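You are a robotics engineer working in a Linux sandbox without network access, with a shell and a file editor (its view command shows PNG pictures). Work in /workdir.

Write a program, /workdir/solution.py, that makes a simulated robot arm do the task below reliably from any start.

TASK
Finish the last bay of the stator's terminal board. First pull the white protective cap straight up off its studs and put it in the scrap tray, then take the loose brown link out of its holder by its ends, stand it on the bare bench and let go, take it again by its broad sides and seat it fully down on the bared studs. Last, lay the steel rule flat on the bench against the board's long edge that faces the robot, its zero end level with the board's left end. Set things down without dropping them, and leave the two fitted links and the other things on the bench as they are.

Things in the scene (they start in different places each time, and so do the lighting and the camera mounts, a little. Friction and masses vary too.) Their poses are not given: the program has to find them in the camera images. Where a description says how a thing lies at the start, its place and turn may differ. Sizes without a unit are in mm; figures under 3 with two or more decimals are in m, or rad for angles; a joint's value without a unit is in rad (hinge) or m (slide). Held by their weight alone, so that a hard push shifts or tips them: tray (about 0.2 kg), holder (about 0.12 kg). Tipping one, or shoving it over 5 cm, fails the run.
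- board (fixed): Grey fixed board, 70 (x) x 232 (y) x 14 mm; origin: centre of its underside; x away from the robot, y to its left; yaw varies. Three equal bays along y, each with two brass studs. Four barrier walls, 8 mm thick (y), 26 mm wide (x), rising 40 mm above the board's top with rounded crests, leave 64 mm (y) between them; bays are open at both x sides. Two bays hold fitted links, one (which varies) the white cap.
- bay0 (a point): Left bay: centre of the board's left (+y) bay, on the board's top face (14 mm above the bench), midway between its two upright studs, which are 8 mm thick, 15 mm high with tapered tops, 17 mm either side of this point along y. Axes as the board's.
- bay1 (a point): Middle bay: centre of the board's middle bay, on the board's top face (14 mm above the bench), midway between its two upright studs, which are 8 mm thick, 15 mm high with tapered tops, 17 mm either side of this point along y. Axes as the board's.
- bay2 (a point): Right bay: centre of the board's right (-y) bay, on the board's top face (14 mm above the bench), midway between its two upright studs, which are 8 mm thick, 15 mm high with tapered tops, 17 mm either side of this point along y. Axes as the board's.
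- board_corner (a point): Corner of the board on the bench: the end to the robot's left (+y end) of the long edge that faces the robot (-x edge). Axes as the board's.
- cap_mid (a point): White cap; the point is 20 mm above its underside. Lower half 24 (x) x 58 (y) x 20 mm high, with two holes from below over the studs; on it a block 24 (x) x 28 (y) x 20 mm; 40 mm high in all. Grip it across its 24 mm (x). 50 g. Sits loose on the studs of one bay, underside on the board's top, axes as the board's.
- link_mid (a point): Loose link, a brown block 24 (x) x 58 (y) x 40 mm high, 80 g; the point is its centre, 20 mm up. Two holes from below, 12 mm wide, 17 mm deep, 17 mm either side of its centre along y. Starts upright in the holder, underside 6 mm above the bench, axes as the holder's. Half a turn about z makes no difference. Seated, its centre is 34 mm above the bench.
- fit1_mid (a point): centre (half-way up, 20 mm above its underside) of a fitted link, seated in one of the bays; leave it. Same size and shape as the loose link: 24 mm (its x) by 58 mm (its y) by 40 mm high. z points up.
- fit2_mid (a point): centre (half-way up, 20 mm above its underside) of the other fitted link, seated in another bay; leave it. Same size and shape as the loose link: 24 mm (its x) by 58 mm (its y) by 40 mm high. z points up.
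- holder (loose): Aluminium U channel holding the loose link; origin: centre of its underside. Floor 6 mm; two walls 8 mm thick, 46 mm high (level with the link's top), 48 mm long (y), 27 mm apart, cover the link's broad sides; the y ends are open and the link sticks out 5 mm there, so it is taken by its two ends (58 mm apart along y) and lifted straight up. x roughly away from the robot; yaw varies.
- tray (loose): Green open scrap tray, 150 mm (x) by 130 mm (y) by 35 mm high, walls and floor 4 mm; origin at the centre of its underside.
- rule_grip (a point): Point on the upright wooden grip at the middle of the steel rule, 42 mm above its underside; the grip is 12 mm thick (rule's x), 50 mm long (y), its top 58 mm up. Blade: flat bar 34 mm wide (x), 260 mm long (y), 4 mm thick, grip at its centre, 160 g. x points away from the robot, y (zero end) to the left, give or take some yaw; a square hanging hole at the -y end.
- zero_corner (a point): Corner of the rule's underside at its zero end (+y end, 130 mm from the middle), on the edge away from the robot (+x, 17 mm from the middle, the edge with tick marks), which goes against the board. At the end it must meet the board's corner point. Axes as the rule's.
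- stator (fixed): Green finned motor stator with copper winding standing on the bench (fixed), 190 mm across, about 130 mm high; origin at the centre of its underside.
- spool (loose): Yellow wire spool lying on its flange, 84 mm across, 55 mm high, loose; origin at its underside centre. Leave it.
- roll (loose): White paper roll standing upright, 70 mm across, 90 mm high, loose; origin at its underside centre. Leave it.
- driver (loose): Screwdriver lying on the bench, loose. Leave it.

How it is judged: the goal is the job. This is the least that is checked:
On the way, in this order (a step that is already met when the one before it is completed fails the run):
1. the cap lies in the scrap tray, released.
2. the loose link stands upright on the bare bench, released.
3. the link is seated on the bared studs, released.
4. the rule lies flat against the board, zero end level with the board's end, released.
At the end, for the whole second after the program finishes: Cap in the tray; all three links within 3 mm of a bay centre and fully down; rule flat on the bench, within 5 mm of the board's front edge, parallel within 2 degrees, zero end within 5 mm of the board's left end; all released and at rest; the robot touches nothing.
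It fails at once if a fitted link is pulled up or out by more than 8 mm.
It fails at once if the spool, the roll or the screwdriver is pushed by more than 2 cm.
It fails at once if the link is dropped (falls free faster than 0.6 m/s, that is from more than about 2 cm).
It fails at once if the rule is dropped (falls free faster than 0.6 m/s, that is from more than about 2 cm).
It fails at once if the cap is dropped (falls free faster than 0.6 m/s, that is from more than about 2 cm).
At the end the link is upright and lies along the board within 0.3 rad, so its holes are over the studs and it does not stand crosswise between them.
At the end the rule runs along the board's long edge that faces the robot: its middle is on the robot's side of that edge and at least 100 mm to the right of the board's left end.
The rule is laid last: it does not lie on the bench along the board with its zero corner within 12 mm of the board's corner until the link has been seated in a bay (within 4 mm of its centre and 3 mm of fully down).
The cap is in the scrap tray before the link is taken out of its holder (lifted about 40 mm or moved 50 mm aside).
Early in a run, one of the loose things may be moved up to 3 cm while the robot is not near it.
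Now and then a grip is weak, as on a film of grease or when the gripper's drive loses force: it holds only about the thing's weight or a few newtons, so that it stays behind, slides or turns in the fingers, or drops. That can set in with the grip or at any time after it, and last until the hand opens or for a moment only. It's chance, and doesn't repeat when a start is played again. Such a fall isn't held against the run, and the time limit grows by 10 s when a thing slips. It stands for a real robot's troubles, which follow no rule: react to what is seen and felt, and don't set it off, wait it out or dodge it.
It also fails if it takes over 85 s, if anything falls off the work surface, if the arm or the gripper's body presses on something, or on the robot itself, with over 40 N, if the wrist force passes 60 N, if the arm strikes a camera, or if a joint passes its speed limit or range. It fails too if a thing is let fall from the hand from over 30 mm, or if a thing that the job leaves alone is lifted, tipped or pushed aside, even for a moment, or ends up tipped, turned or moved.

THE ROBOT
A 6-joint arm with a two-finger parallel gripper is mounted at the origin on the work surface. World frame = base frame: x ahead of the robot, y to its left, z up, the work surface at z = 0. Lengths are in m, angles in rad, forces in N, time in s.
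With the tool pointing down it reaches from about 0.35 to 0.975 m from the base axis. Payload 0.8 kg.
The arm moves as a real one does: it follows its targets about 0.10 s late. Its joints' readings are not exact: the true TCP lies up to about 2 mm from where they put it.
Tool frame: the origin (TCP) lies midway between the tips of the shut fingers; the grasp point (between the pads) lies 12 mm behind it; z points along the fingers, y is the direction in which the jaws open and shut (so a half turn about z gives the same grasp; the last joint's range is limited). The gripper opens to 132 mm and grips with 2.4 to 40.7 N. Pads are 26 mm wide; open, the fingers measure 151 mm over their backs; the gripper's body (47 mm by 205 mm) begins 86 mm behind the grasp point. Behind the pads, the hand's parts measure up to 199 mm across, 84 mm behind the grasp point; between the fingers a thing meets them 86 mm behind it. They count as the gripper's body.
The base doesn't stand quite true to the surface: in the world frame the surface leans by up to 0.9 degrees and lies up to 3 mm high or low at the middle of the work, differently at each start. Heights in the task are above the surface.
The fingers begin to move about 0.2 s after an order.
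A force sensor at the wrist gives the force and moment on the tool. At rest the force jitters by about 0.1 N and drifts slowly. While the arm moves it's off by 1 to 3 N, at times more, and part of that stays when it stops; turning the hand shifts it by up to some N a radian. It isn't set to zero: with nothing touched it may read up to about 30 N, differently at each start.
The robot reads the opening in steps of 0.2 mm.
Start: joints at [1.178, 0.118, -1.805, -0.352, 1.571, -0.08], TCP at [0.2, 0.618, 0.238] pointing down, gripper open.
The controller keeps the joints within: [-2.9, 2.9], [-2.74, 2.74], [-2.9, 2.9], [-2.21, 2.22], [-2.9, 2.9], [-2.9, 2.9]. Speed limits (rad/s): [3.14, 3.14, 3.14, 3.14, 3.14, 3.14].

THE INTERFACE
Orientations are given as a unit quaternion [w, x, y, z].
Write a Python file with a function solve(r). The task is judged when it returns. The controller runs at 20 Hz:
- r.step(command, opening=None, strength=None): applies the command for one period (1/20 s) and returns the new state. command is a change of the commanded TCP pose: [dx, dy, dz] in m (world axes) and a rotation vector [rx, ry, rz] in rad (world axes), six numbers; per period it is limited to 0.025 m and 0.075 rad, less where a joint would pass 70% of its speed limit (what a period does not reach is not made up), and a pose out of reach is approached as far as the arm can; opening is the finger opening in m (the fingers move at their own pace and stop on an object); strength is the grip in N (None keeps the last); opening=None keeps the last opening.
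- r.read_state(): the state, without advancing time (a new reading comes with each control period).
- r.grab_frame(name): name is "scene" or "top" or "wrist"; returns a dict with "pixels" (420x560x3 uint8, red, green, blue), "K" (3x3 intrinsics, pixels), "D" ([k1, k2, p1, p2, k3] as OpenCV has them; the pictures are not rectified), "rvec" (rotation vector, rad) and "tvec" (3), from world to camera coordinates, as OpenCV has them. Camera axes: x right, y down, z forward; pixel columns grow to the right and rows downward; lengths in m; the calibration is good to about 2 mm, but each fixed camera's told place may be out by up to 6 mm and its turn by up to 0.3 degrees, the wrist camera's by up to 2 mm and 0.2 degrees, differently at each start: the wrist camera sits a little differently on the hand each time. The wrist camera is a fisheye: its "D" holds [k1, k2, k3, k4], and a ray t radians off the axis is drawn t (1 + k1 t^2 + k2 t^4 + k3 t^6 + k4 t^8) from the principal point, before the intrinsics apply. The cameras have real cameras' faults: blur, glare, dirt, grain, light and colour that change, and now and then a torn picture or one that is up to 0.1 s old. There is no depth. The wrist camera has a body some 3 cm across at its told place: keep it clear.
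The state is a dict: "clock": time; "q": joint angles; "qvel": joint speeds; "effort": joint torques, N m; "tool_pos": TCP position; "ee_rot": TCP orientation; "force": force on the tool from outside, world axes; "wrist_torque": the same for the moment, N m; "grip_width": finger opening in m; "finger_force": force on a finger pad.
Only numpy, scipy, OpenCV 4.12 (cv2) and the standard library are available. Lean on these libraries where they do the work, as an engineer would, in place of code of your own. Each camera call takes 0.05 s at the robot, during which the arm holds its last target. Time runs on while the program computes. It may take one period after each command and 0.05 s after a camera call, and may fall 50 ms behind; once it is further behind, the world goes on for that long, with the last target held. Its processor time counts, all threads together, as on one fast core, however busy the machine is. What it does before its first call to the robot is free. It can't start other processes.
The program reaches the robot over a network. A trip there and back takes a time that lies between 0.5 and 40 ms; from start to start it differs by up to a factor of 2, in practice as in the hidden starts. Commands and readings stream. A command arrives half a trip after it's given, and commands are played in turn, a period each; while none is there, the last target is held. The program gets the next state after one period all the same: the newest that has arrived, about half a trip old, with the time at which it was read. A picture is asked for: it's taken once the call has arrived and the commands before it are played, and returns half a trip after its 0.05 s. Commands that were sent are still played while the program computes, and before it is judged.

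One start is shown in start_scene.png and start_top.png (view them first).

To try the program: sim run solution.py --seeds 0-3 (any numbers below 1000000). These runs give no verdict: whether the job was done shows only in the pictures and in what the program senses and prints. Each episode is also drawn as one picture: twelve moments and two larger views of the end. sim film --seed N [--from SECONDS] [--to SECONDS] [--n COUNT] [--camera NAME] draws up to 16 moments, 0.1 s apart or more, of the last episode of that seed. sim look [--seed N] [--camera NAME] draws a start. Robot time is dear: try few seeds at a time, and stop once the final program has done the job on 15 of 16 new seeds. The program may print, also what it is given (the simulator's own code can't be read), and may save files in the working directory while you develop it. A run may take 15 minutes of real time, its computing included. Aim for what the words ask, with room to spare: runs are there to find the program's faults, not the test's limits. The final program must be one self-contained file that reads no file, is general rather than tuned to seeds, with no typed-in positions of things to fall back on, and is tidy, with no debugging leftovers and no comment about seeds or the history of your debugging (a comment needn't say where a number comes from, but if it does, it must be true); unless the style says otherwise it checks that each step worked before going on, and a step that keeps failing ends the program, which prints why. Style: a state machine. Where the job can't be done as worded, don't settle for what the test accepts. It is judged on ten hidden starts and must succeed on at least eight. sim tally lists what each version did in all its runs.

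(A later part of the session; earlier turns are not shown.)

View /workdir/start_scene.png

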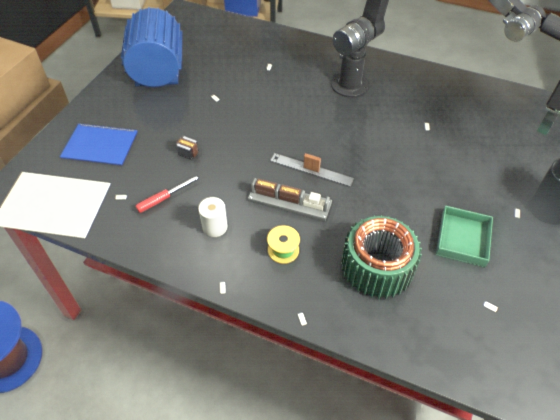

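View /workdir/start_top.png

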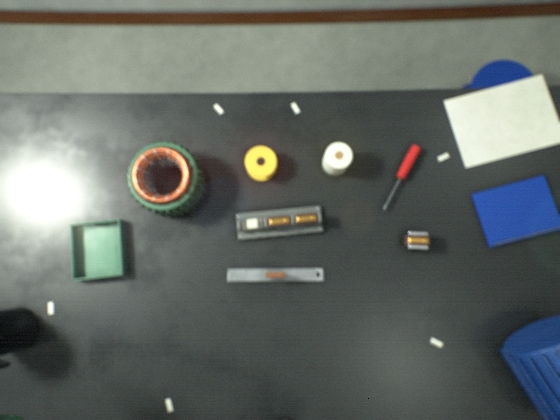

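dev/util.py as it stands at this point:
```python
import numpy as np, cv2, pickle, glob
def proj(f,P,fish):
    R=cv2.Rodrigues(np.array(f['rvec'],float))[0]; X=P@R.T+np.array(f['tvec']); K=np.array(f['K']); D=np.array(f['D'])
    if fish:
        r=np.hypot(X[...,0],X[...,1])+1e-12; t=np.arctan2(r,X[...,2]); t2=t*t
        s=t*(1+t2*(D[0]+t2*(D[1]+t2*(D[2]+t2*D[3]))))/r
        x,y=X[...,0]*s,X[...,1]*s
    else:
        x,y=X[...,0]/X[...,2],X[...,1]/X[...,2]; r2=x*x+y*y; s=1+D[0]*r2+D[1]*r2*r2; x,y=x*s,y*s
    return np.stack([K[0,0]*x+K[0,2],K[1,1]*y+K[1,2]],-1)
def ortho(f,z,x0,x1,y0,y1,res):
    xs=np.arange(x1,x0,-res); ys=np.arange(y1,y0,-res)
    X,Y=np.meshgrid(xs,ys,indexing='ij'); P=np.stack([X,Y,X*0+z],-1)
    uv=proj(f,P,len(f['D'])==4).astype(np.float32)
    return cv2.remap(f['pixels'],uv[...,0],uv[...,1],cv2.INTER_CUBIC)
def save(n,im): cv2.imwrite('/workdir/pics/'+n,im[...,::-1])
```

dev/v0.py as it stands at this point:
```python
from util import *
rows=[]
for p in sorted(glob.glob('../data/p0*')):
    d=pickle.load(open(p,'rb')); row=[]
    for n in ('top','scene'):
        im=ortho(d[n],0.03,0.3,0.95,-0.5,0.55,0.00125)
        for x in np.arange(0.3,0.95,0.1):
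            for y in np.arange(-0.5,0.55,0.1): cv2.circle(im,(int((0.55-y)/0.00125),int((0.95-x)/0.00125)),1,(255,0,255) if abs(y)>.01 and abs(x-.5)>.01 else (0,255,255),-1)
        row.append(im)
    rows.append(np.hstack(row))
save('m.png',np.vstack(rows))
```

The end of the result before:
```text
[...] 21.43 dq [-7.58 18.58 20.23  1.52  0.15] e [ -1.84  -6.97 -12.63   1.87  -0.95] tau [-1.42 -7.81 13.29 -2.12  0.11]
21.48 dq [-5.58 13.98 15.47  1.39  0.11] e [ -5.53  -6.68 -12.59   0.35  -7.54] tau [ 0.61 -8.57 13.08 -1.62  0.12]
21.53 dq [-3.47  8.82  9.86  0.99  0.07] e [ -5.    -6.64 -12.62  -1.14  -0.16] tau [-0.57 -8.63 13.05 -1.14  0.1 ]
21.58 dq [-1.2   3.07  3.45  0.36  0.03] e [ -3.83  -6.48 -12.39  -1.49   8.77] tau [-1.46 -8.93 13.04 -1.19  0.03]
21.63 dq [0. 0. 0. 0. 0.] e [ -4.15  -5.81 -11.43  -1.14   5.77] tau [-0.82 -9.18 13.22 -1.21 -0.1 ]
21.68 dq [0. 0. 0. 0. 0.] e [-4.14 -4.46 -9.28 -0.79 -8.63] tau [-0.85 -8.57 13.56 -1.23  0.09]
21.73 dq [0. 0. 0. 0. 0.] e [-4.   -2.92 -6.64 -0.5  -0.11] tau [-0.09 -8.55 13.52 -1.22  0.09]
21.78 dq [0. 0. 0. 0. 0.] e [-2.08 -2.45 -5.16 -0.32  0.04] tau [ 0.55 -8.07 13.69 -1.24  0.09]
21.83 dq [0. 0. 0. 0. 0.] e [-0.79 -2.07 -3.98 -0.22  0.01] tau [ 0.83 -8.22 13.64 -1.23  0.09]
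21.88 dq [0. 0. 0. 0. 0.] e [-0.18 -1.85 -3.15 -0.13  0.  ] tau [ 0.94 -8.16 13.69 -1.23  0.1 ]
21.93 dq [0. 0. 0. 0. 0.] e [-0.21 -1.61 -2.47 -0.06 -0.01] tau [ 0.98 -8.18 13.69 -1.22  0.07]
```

```bash
cd /workdir; mkdir -p data/look; time (for s in $(seq 10 33); do p=$(sim look --seed $s --camera top | sed 's/picture: //'); mv $p data/look/top_$s.png; done); python3 -c "
import cv2,numpy as np
im=[cv2.imread(f'data/look/top_{i}.png')[80:340,30:500] for i in range(10,34)]
cv2.imwrite('pics/m.png',np.vstack([np.hstack(im[i:i+4]) for i in range(0,24,4)]))"
```

View /workdir/pics/m.png

```text

real	0m48.303s
user	0m0.607s
sys	0m0.178s
```

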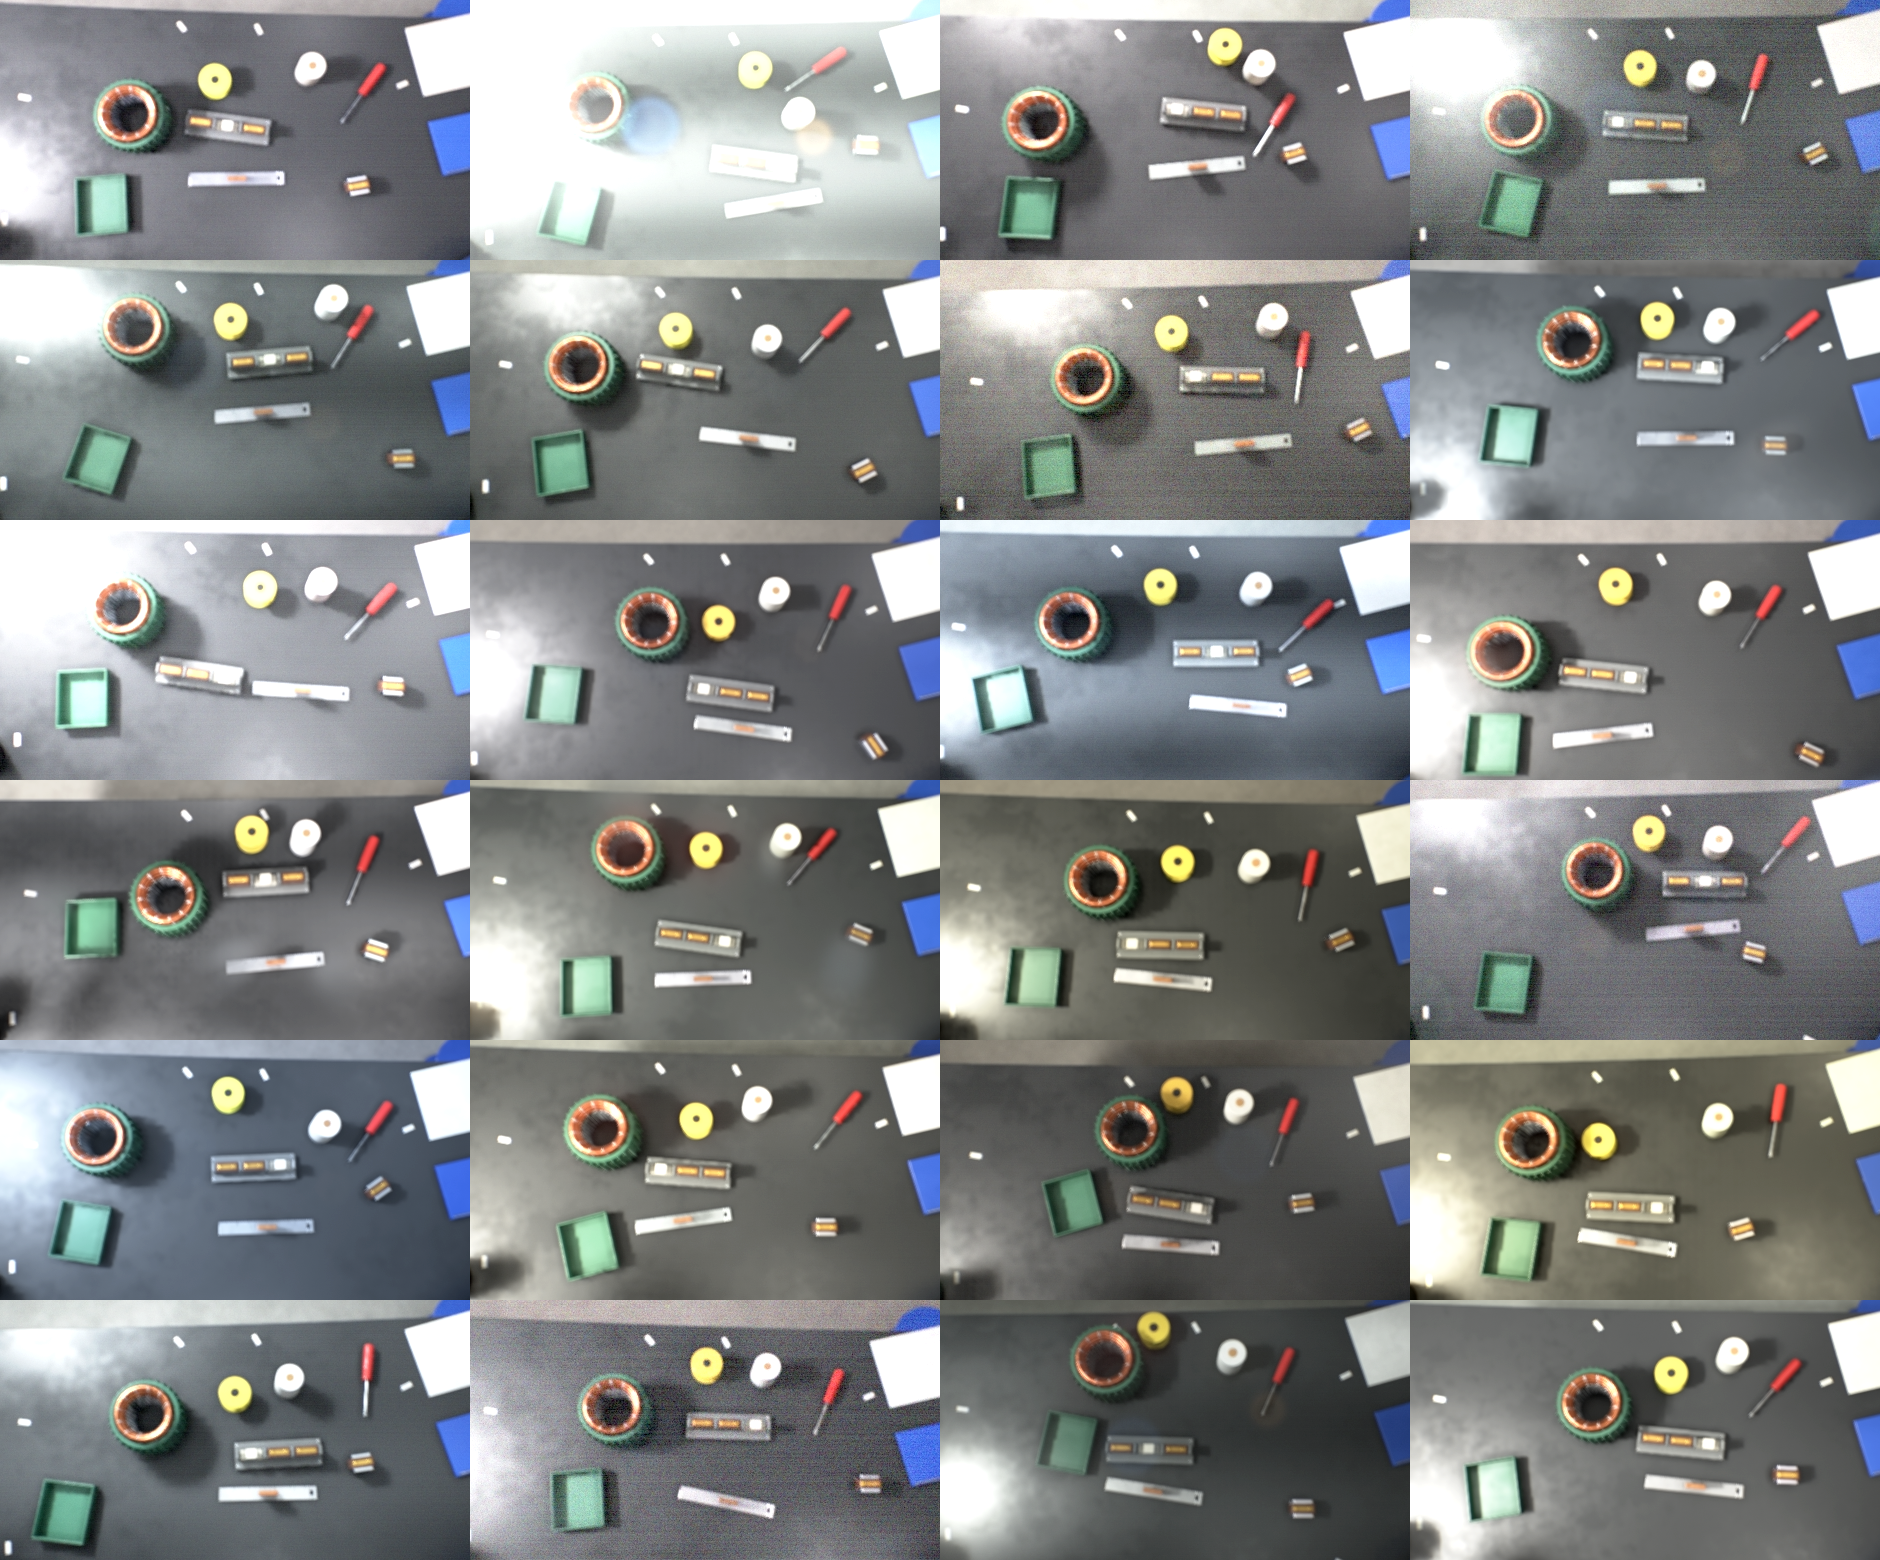

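```bash
cd /workdir; for s in $(seq 10 21); do p=$(sim look --seed $s --camera scene | sed 's/picture: //'); mv $p data/look/scene_$s.png; done
cat > dev/a_head.py <<'E'
"""Finish the last bay of the stator's terminal board.

The fixed cameras give rough places, found by matching pictures drawn from box models.
The wrist camera gives exact ones, by fitting the models' edges.  A held thing and its
goal are measured in the same pictures, so that the camera's mounting error cancels.
A state machine (class Job) does the work and checks each step before the next.
Units: m, rad, N, s; the box models are written in mm.
"""
from collections import Counter, deque, namedtuple

import cv2
import numpy as np
from scipy.spatial.transform import Rotation

cv2.setNumThreads(1)
MM = 1e-3
UP = np.array([0.0, 0.0, 1.0])


class Failure(Exception):
    """The job cannot go on; the message says why."""


# ---------------------------------------------------------------- poses (4x4 matrices)

def pose(xyz=(0, 0, 0), yaw=0.0, turn=None):
    T = np.eye(4)
    T[:3, :3] = Rotation.from_rotvec(yaw * UP if turn is None else turn).as_matrix()
    T[:3, 3] = xyz
    return T


def hand(xyz, yaw):
    """Tool pose pointing down, with the wrist camera on the side that yaw points to."""
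    return pose(xyz, yaw) @ np.diag([1.0, -1.0, -1.0, 1.0])


def shifted(T, by):
    """T moved along world axes."""
    return pose(by) @ T


def at_height(T, z):
    return shifted(T, (z - T[2, 3]) * UP)


def apply(T, points):
    return np.asarray(points) @ T[:3, :3].T + T[:3, 3]


def yaw_of(T):
    return np.arctan2(T[1, 0], T[0, 0])


def wrap(angle, period=2 * np.pi):
    return (angle + period / 2) % period - period / 2


def twist(A, B):
    """Shift and rotation vector (world axes) that take pose A to pose B."""
    return np.r_[B[:3, 3] - A[:3, 3], Rotation.from_matrix(B[:3, :3] @ A[:3, :3].T).as_rotvec()]


def twisted(T, by):
    out = pose(turn=by[3:]) @ T
    out[:3, 3] = T[:3, 3] + by[:3]
    return out


inv, norm = np.linalg.inv, np.linalg.norm

E
cat > dev/b_vision.py <<'E'

# ---------------------------------------------------------------- models of the things

BENCH, GREY, STEEL, WHITE = (70, 70, 72), (100, 100, 102), (160, 164, 170), (225, 225, 215)
BROWN, BRASS, WOOD = (90, 56, 48), (195, 145, 65), (180, 115, 75)
GREEN, COPPER = (70, 135, 100), (225, 135, 90)

# Colour changes on crossing an outline inwards; ANY accepts every change.
ANY, LIGHTER, YELLOWER, REDDER = (0, 0, 0), (.58, .58, .58), (.75, .62, -.2), (.82, -.41, -.41)

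Box = namedtuple("Box", "low high colour edge")
CORNERS = np.array([[x, y, z] for z in (1, 0) for x, y in ((0, 0), (1, 0), (1, 1), (0, 1))])


def box(size, z=0, x=0, y=0, colour=GREY, edge=None):
    """A box standing at height z; with an edge given, the outline of its top is fitted."""
    low = np.array([x - size[0] / 2, y - size[1] / 2, z]) * MM
    return Box(low, low + np.array(size) * MM, colour, edge)


class Model:
    """A thing made of boxes.  Its origin is the centre of its underside."""

    def __init__(self, boxes, level):
        self.boxes = boxes
        self.level = level * MM     # height of its most telling features
        self.low = np.array([b.low for b in boxes])
        self.high = np.array([b.high for b in boxes])
        self.corners = self.low[:, None] + CORNERS * (self.high - self.low)[:, None]
        rows = []
        for b, top in zip(boxes, self.corners[:, :4]):
            if b.edge is None:
                continue
            for p, q in zip(top, np.roll(top, -1, axis=0)):
                length = norm(q - p)
                count = int(np.clip(length / (2.5 * MM), 6, 30))
                for s in np.linspace(2 * MM, length - 2 * MM, count):
                    rows.append((p + (q - p) * s / length, (q - p) / length, b.edge))
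        self.points, self.along, self.change = np.array(rows, float).reshape(-1, 3, 3).transpose(1, 0, 2)


def link_boxes(y=0, z=0):
    return [box((24, 58, 40), z, y=y, colour=BROWN, edge=REDDER),
            box((14, 50, 0.4), z + 40, y=y, colour=BRASS, edge=YELLOWER)]


def cap_boxes(y=0, z=0):
    return [box((24, 58, 20), z, y=y, colour=(190, 190, 180)),
            box((24, 28, 20), z + 20, y=y, colour=WHITE, edge=LIGHTER)]


def board_model(bay, filling=None):
    """The board with its two fitted links, and cap_boxes, link_boxes or nothing in the bay."""
    boxes = [box((70, 232, 14), edge=ANY)] + [box((26, 8, 40), 14, y=y) for y in (108, 36, -36, -108)]
    for i, y in enumerate(BAY_Y):
        make = filling if i == bay else link_boxes
        boxes += make(y / MM, 14) if make else []
    return Model(boxes, 54)


def ring_boxes(radius, size, height, colour):
    return [box((size, size, height), 0, radius * np.cos(a), radius * np.sin(a), colour)
            for a in np.linspace(0, 2 * np.pi, 24, endpoint=False)]


BAY_Y = (72 * MM, 0.0, -72 * MM)
LINK = Model(link_boxes(), 40)
CAP = Model(cap_boxes(), 40)
LINK_IN_HOLDER = Model([box((8, 48, 46), -6, x, colour=STEEL) for x in (-17.5, 17.5)] + link_boxes(), 40)
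RULE = Model([box((34, 260, 4), colour=STEEL, edge=ANY), box((12, 50, 54), 4, colour=WOOD, edge=REDDER)], 4)
TRAY = Model([box((150, 130, 35), colour=GREEN)], 35)
STATOR = Model(ring_boxes(82, 22, 105, (45, 95, 70)) + ring_boxes(62, 20, 130, COPPER), 125)


# ---------------------------------------------------------------- seeing

Match = namedtuple("Match", "score pose")
OPPONENT = np.array([[.2, .2, .2], [.7, 0, -.7], [-.6, 1.2, -.6]], np.float32)


class View:
    """One picture with its calibration."""

    def __init__(self, frame):
        self.pixels = np.asarray(frame["pixels"], np.float32)
        self.K, self.D = np.asarray(frame["K"], float), np.ravel(frame["D"]).astype(float)
        self.from_world = pose(np.ravel(frame["tvec"]), turn=np.ravel(frame["rvec"]))
        self.eye = inv(self.from_world)[:3, 3]

    def project(self, points):
        """Pixel coordinates; the cameras' distortion is radial only."""
        p = apply(self.from_world, points)
        r = np.hypot(p[..., 0], p[..., 1]) + 1e-12
        if len(self.D) == 4:
            t, terms = np.arctan2(r, p[..., 2]), self.D
        else:
            t, terms = r / p[..., 2], self.D[[0, 1, 4]]
        scale = t * np.polyval(np.r_[terms[::-1], 1], t * t) / r
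        return p[..., :2] * scale[..., None] * np.diag(self.K)[:2] + self.K[:2, 2]

    def sample(self, uv):
        return cv2.remap(self.pixels, uv.astype(np.float32), None, cv2.INTER_LINEAR,
                         borderMode=cv2.BORDER_REPLICATE)

    def plan(self, centre, half, z, cell):
        """The picture laid out on the plane at height z (rows: x, columns: y), and its grid."""
        axes = [c + cell * np.arange(-n, n + 1) for c, n in zip(centre, np.ceil(np.divide(half, cell)))]
        grid = np.dstack(np.meshgrid(*axes, indexing="ij"))
        return self.sample(self.project(np.dstack([grid, np.full(grid.shape[:2], z)]))), grid

    def draw(self, model, T, cell, margin=12 * MM):
        """How the model at T would look in a plan, and where its origin lies in that drawing."""
        p = apply(T, model.corners)
        rise = (self.eye[2] - T[2, 3] - model.level) / (self.eye[2] - p[..., 2:])
        flat = self.eye[:2] + (p[..., :2] - self.eye[:2]) * rise - T[:2, 3]
        origin = np.ceil((margin - flat.min(axis=(0, 1))) / cell).astype(int)
        size = origin + np.ceil((margin + flat.max(axis=(0, 1))) / cell).astype(int) + 1
        picture = np.full((*size, 3), BENCH, np.uint8)
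        outlines = np.ascontiguousarray(np.round((flat / cell + origin)[..., ::-1] * 16), np.int32)
        for b, outline in zip(model.boxes, outlines):
            cv2.fillConvexPoly(picture, cv2.convexHull(outline), [.7 * c for c in b.colour], cv2.LINE_AA, 4)
        for b, outline in zip(model.boxes, outlines):
            cv2.fillConvexPoly(picture, outline[:4], b.colour, cv2.LINE_AA, 4)
        return picture.astype(np.float32), origin

    def match(self, model, centre, half, yaws, cell, avoid=()):
        """Best place for the model within half of centre, outside the (model, pose, margin) to avoid."""
        def features(picture):
            return cv2.GaussianBlur(cv2.transform(picture, OPPONENT), (0, 0), 0.9)

        drawings = [self.draw(model, pose(centre, yaw), cell) for yaw in yaws]
        pad = np.max([np.maximum(o, np.array(d.shape[:2]) - o) for d, o in drawings], axis=0)
        plan, grid = self.plan(centre[:2], np.add(half, pad * cell), centre[2] + model.level, cell)
        plan, grid = features(plan), grid[pad[0]:-pad[0], pad[1]:-pad[1]]
        free = np.ones(grid.shape[:2], bool)
        for other, T, margin in avoid:
            free &= clearance(other, T, grid) > margin
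        best = Match(-1.0, pose(centre))
        for yaw, (drawing, origin) in zip(yaws, drawings):
            (i, j), (rows, columns) = pad - origin, np.add(free.shape, drawing.shape[:2]) - 1
            scores = cv2.matchTemplate(plan[i:i + rows, j:j + columns], features(drawing), cv2.TM_CCOEFF_NORMED)
            _, score, _, (column, row) = cv2.minMaxLoc(scores * free)
            if score > best.score:
                best = Match(score, pose((*grid[row, column], centre[2]), yaw))
        return best

    def match_near(self, model, T, half, turn, cell):
        yaws = yaw_of(T) + np.linspace(-turn, turn, 7 if turn else 1)
        return self.match(model, T[:3, 3], (half, half), yaws, cell)

    def edge_offsets(self, points, along, inward, change, reach):
        """For points on an outline: the picture's normals, and the offset and strength of the edge."""
        uv = self.project(points)
        tangent = self.project(points + MM * along) - uv
        tangent /= norm(tangent, axis=1, keepdims=True)
        normal = tangent[:, ::-1] * (1, -1)
        normal *= np.sign(np.sum(normal * (self.project(points + MM * inward) - uv), axis=1))[:, None]
        steps = np.arange(-reach - 1.5, reach + 1.6, 0.5)
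        line = uv[:, None] + steps[:, None] * normal[:, None]
        profile = sum(self.sample(line + s * tangent[:, None]) for s in (-1.2, 0, 1.2)) / 3
        slope = profile[:, 4:] + profile[:, 3:-1] - profile[:, 1:-3] - profile[:, :-4]
        steps = steps[2:-2]
        strength = np.where(change.any(axis=1)[:, None], np.einsum("nsc,nc->ns", slope, change),
                            norm(slope, axis=2))
        k = 1 + np.argmax((strength * np.exp(-0.4 * (steps / reach) ** 2))[:, 1:-1], axis=1)
        a, b, c = (strength[np.arange(len(k)), k + d] for d in (-1, 0, 1))
        offset = steps[k] + 0.25 * np.clip((c - a) / np.maximum(2 * b - a - c, 1e-3), -1, 1)
        return normal, offset, np.where((b >= a) & (b >= c), np.maximum(b, 0), 0)

    def fit(self, model, T, slack, covers=()):
        """Fit the model's edges to the picture, starting at T.

        slack is how far each of the six freedoms (model axes) is expected to stray, covers
        are the (model, pose) that may hide it.  The score is the share of edge points found.
        """
        uv = self.project(apply(T, model.points))
        seen = np.all((uv > 6) & (uv < np.array(self.pixels.shape[1::-1]) - 6), axis=1)
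        seen &= ~hidden(apply(T, model.points), self.eye, model, T, -0.3 * MM)
        for cover, where in covers:
            seen &= ~hidden(apply(T, model.points), self.eye, cover, where, 2 * MM)
        if seen.sum() < 25:
            return Match(0.0, T)
        points, along, change = model.points[seen], model.along[seen], model.change[seen]
        inward = np.cross(UP, along)
        nudges = [pose(d[:3], turn=d[3:]) for d in np.eye(6) * 1e-4]
        total = np.zeros(6)
        for reach in (7, 5, 4, 3, 2, 2, 1.5):
            world, R = apply(T, points), T[:3, :3]
            normal, offset, strength = self.edge_offsets(world, along @ R.T, inward @ R.T, change, reach)
            uv = self.project(world)
            J = np.stack([np.sum((self.project(apply(T @ n, points)) - uv) * normal, axis=1)
                          for n in nudges], axis=1) * 1e4 * slack
            trust = np.minimum(strength / 50, 1)
            step = np.zeros(6)
            for _ in range(4):
                weight = trust / (1 + ((offset - J @ step) / (0.4 * reach)) ** 2) ** 2
                step = np.linalg.solve(J.T @ (J * weight[:, None]) + np.eye(6), J.T @ (weight * offset) - total)
            total += step
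            T = T @ pose((step * slack)[:3], turn=(step * slack)[3:])
        return Match(np.mean((np.abs(offset - J @ step) < 1.0) & (strength > 12)), T)


def hidden(points, eye, model, T, margin):
    """Which points have a box of the model, grown by margin, between them and the eye."""
    p, e = apply(inv(T), points)[:, None], apply(inv(T), eye)
    ray = e - p + 1e-12
    a, b = (model.low - margin - p) / ray, (model.high + margin - p) / ray
    enter, leave = np.minimum(a, b).max(axis=2), np.maximum(a, b).min(axis=2)
    solid = np.all(model.high - model.low + 2 * margin > 0, axis=1)
    return np.any((enter < leave) & (leave > 0) & (enter < 1) & solid, axis=1)


def clearance(model, T, xy):
    """Distance over the bench from points to the rectangle that bounds the model at T."""
    local = (np.asarray(xy) - T[:2, 3]) @ pose(yaw=yaw_of(T))[:2, :2]
    low, high = model.low.min(axis=0)[:2], model.high.max(axis=0)[:2]
    return norm(np.maximum(np.maximum(low - local, local - high), 0), axis=-1)

E
cat > dev/t_coarse.py <<'E'
from util import *
import time
exec(open('a_head.py').read()+open('b_vision.py').read())
d=pickle.load(open(sorted(glob.glob('../data/p0*'))[0],'rb'))
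import sys
cam=sys.argv[1]
tiles=[]
for p in sorted(glob.glob(f'../data/look/{cam}_*')):
    f=dict(d[cam]); f['pixels']=cv2.imread(p)[...,::-1].copy(); v=View(f); t=time.process_time()
    C=np.array([.62,0,0]); H=(.3,.6); found=[];sc=[]
    def go(m,yaws,cell,margin=0.02):
        a=v.match(m,C,H,yaws,cell,found); a=v.match_near(m,a.pose,.025,(yaws[1]-yaws[0])*.75 if len(yaws)>1 else 0,cell*.6); return a
    def add(m,a,mg): found.append((m,a.pose,mg)); sc.append(round(a.score,2))
    add(STATOR,go(STATOR,[0],.008),.01)
    add(TRAY,go(TRAY,np.linspace(-.6,.6,5),.008),.01)
    bs=[go(board_model(b,cap_boxes),np.linspace(-.3,.3,5),.005) for b in range(3)]; b=int(np.argmax([x.score for x in bs])); add(board_model(b,cap_boxes),bs[b],.012)
    add(RULE,go(RULE,np.linspace(-.36,.36,7),.005),.015)
    add(LINK_IN_HOLDER,go(LINK_IN_HOLDER,np.linspace(-1.2,1.2,9),.004),.01)
    print(p[-6:-4],sc,b,np.round([x.score for x in bs],2),round(time.process_time()-t,2))
    im=f['pixels'].copy()
    for m,T,_ in found:
        for c in v.project(apply(T,m.corners[:,:4])): cv2.polylines(im,[np.round(c).astype(np.int32)],True,(255,0,255),1)
    tiles.append(im[80:340,30:500])
save('m.png',np.vstack([np.hstack(tiles[i:i+4]) for i in range(0,len(tiles),4)]))
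E
cd dev; python3 t_coarse.py scene; cp ../pics/m.png ../pics/m2.png; python3 t_coarse.py top
```

View /workdir/pics/m.png

View /workdir/pics/m2.png

```text
10 [0.59, 0.7, 0.63, 0.81, 0.84] 1 [0.54 0.63 0.44] 0.34
11 [0.64, 0.79, 0.65, 0.81, 0.86] 2 [0.56 0.4  0.65] 0.29
12 [0.6, 0.56, 0.84, 0.82, 0.85] 0 [0.84 0.68 0.5 ] 0.29
13 [0.59, 0.63, 0.78, 0.82, 0.83] 0 [0.78 0.57 0.5 ] 0.28
14 [0.53, 0.84, 0.65, 0.79, 0.8] 1 [0.52 0.65 0.48] 0.27
15 [0.63, 0.71, 0.56, 0.42, 0.87] 0 [0.56 0.55 0.46] 0.29
16 [0.62, 0.78, 0.74, 0.74, 0.82] 0 [0.74 0.58 0.45] 0.27
17 [0.54, 0.65, 0.57, 0.7, 0.8] 2 [0.48 0.47 0.57] 0.27
18 [0.6, 0.81, 0.78, 0.8, 0.86] 2 [0.56 0.6  0.78] 0.28
19 [0.56, 0.74, 0.58, 0.63, 0.87] 0 [0.58 0.33 0.38] 0.28
20 [0.66, 0.76, 0.76, 0.8, 0.81] 1 [0.53 0.76 0.6 ] 0.28
21 [0.62, 0.6, 0.78, 0.8, 0.82] 2 [0.42 0.6  0.78] 0.29
10 [0.65, 0.58, 0.83, 0.91, 0.89] 1 [0.59 0.83 0.56] 0.41
11 [0.43, 0.45, 0.55, 0.69, 0.71] 2 [0.51 0.41 0.55] 0.29
12 [0.67, 0.76, 0.81, 0.91, 0.88] 0 [0.81 0.62 0.5 ] 0.28
13 [0.5, 0.76, 0.87, 0.87, 0.89] 0 [0.87 0.62 0.56] 0.27
14 [0.47, 0.68, 0.83, 0.85, 0.92] 1 [0.62 0.83 0.64] 0.27
15 [0.57, 0.78, 0.78, 0.9, 0.9] 1 [0.61 0.78 0.49] 0.28
16 [0.61, 0.74, 0.83, 0.9, 0.9] 0 [0.83 0.65 0.54] 0.28
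17 [0.7, 0.5, 0.89, 0.9, 0.91] 2 [0.61 0.63 0.89] 0.27
18 [0.41, 0.51, 0.64, 0.85, 0.82] 2 [0.54 0.47 0.64] 0.28
19 [0.74, 0.46, 0.89, 0.94, 0.9] 0 [0.89 0.66 0.55] 0.27
20 [0.66, 0.29, 0.84, 0.91, 0.88] 1 [0.56 0.84 0.59] 0.27
21 [0.56, 0.49, 0.82, 0.9, 0.93] 2 [0.52 0.58 0.82] 0.26
22 [0.77, 0.75, 0.86, 0.89, 0.88] 1 [0.62 0.86 0.57] 0.26
23 [0.76, 0.58, 0.88, 0.89, 0.87] 2 [0.65 0.6  0.88] 0.27
24 [0.76, 0.44, 0.87, 0.9, 0.9] 0 [0.87 0.65 0.5 ] 0.26
25 [0.66, 0.73, 0.86, 0.87, 0.89] 1 [0.64 0.86 0.62] 0.26
26 [0.54, 0.57, 0.87, 0.87, 0.9] 2 [0.64 0.64 0.87] 0.26
27 [0.7, 0.66, 0.87, 0.93, 0.9] 0 [0.87 0.57 0.51] 0.26
28 [0.65, 0.72, 0.86, 0.9, 0.88] 2 [0.54 0.61 0.86] 0.25
29 [0.64, 0.47, 0.83, 0.92, 0.91] 2 [0.66 0.54 0.83] 0.24
30 [0.64, 0.71, 0.85, 0.88, 0.9] 0 [0.85 0.65 0.55] 0.24
31 [0.69, 0.62, 0.86, 0.92, 0.9] 2 [0.51 0.6  0.86] 0.24
32 [0.58, 0.56, 0.86, 0.87, 0.86] 1 [0.63 0.86 0.47] 0.24
33 [0.72, 0.34, 0.89, 0.92, 0.92] 2 [0.57 0.62 0.89] 0.26
```

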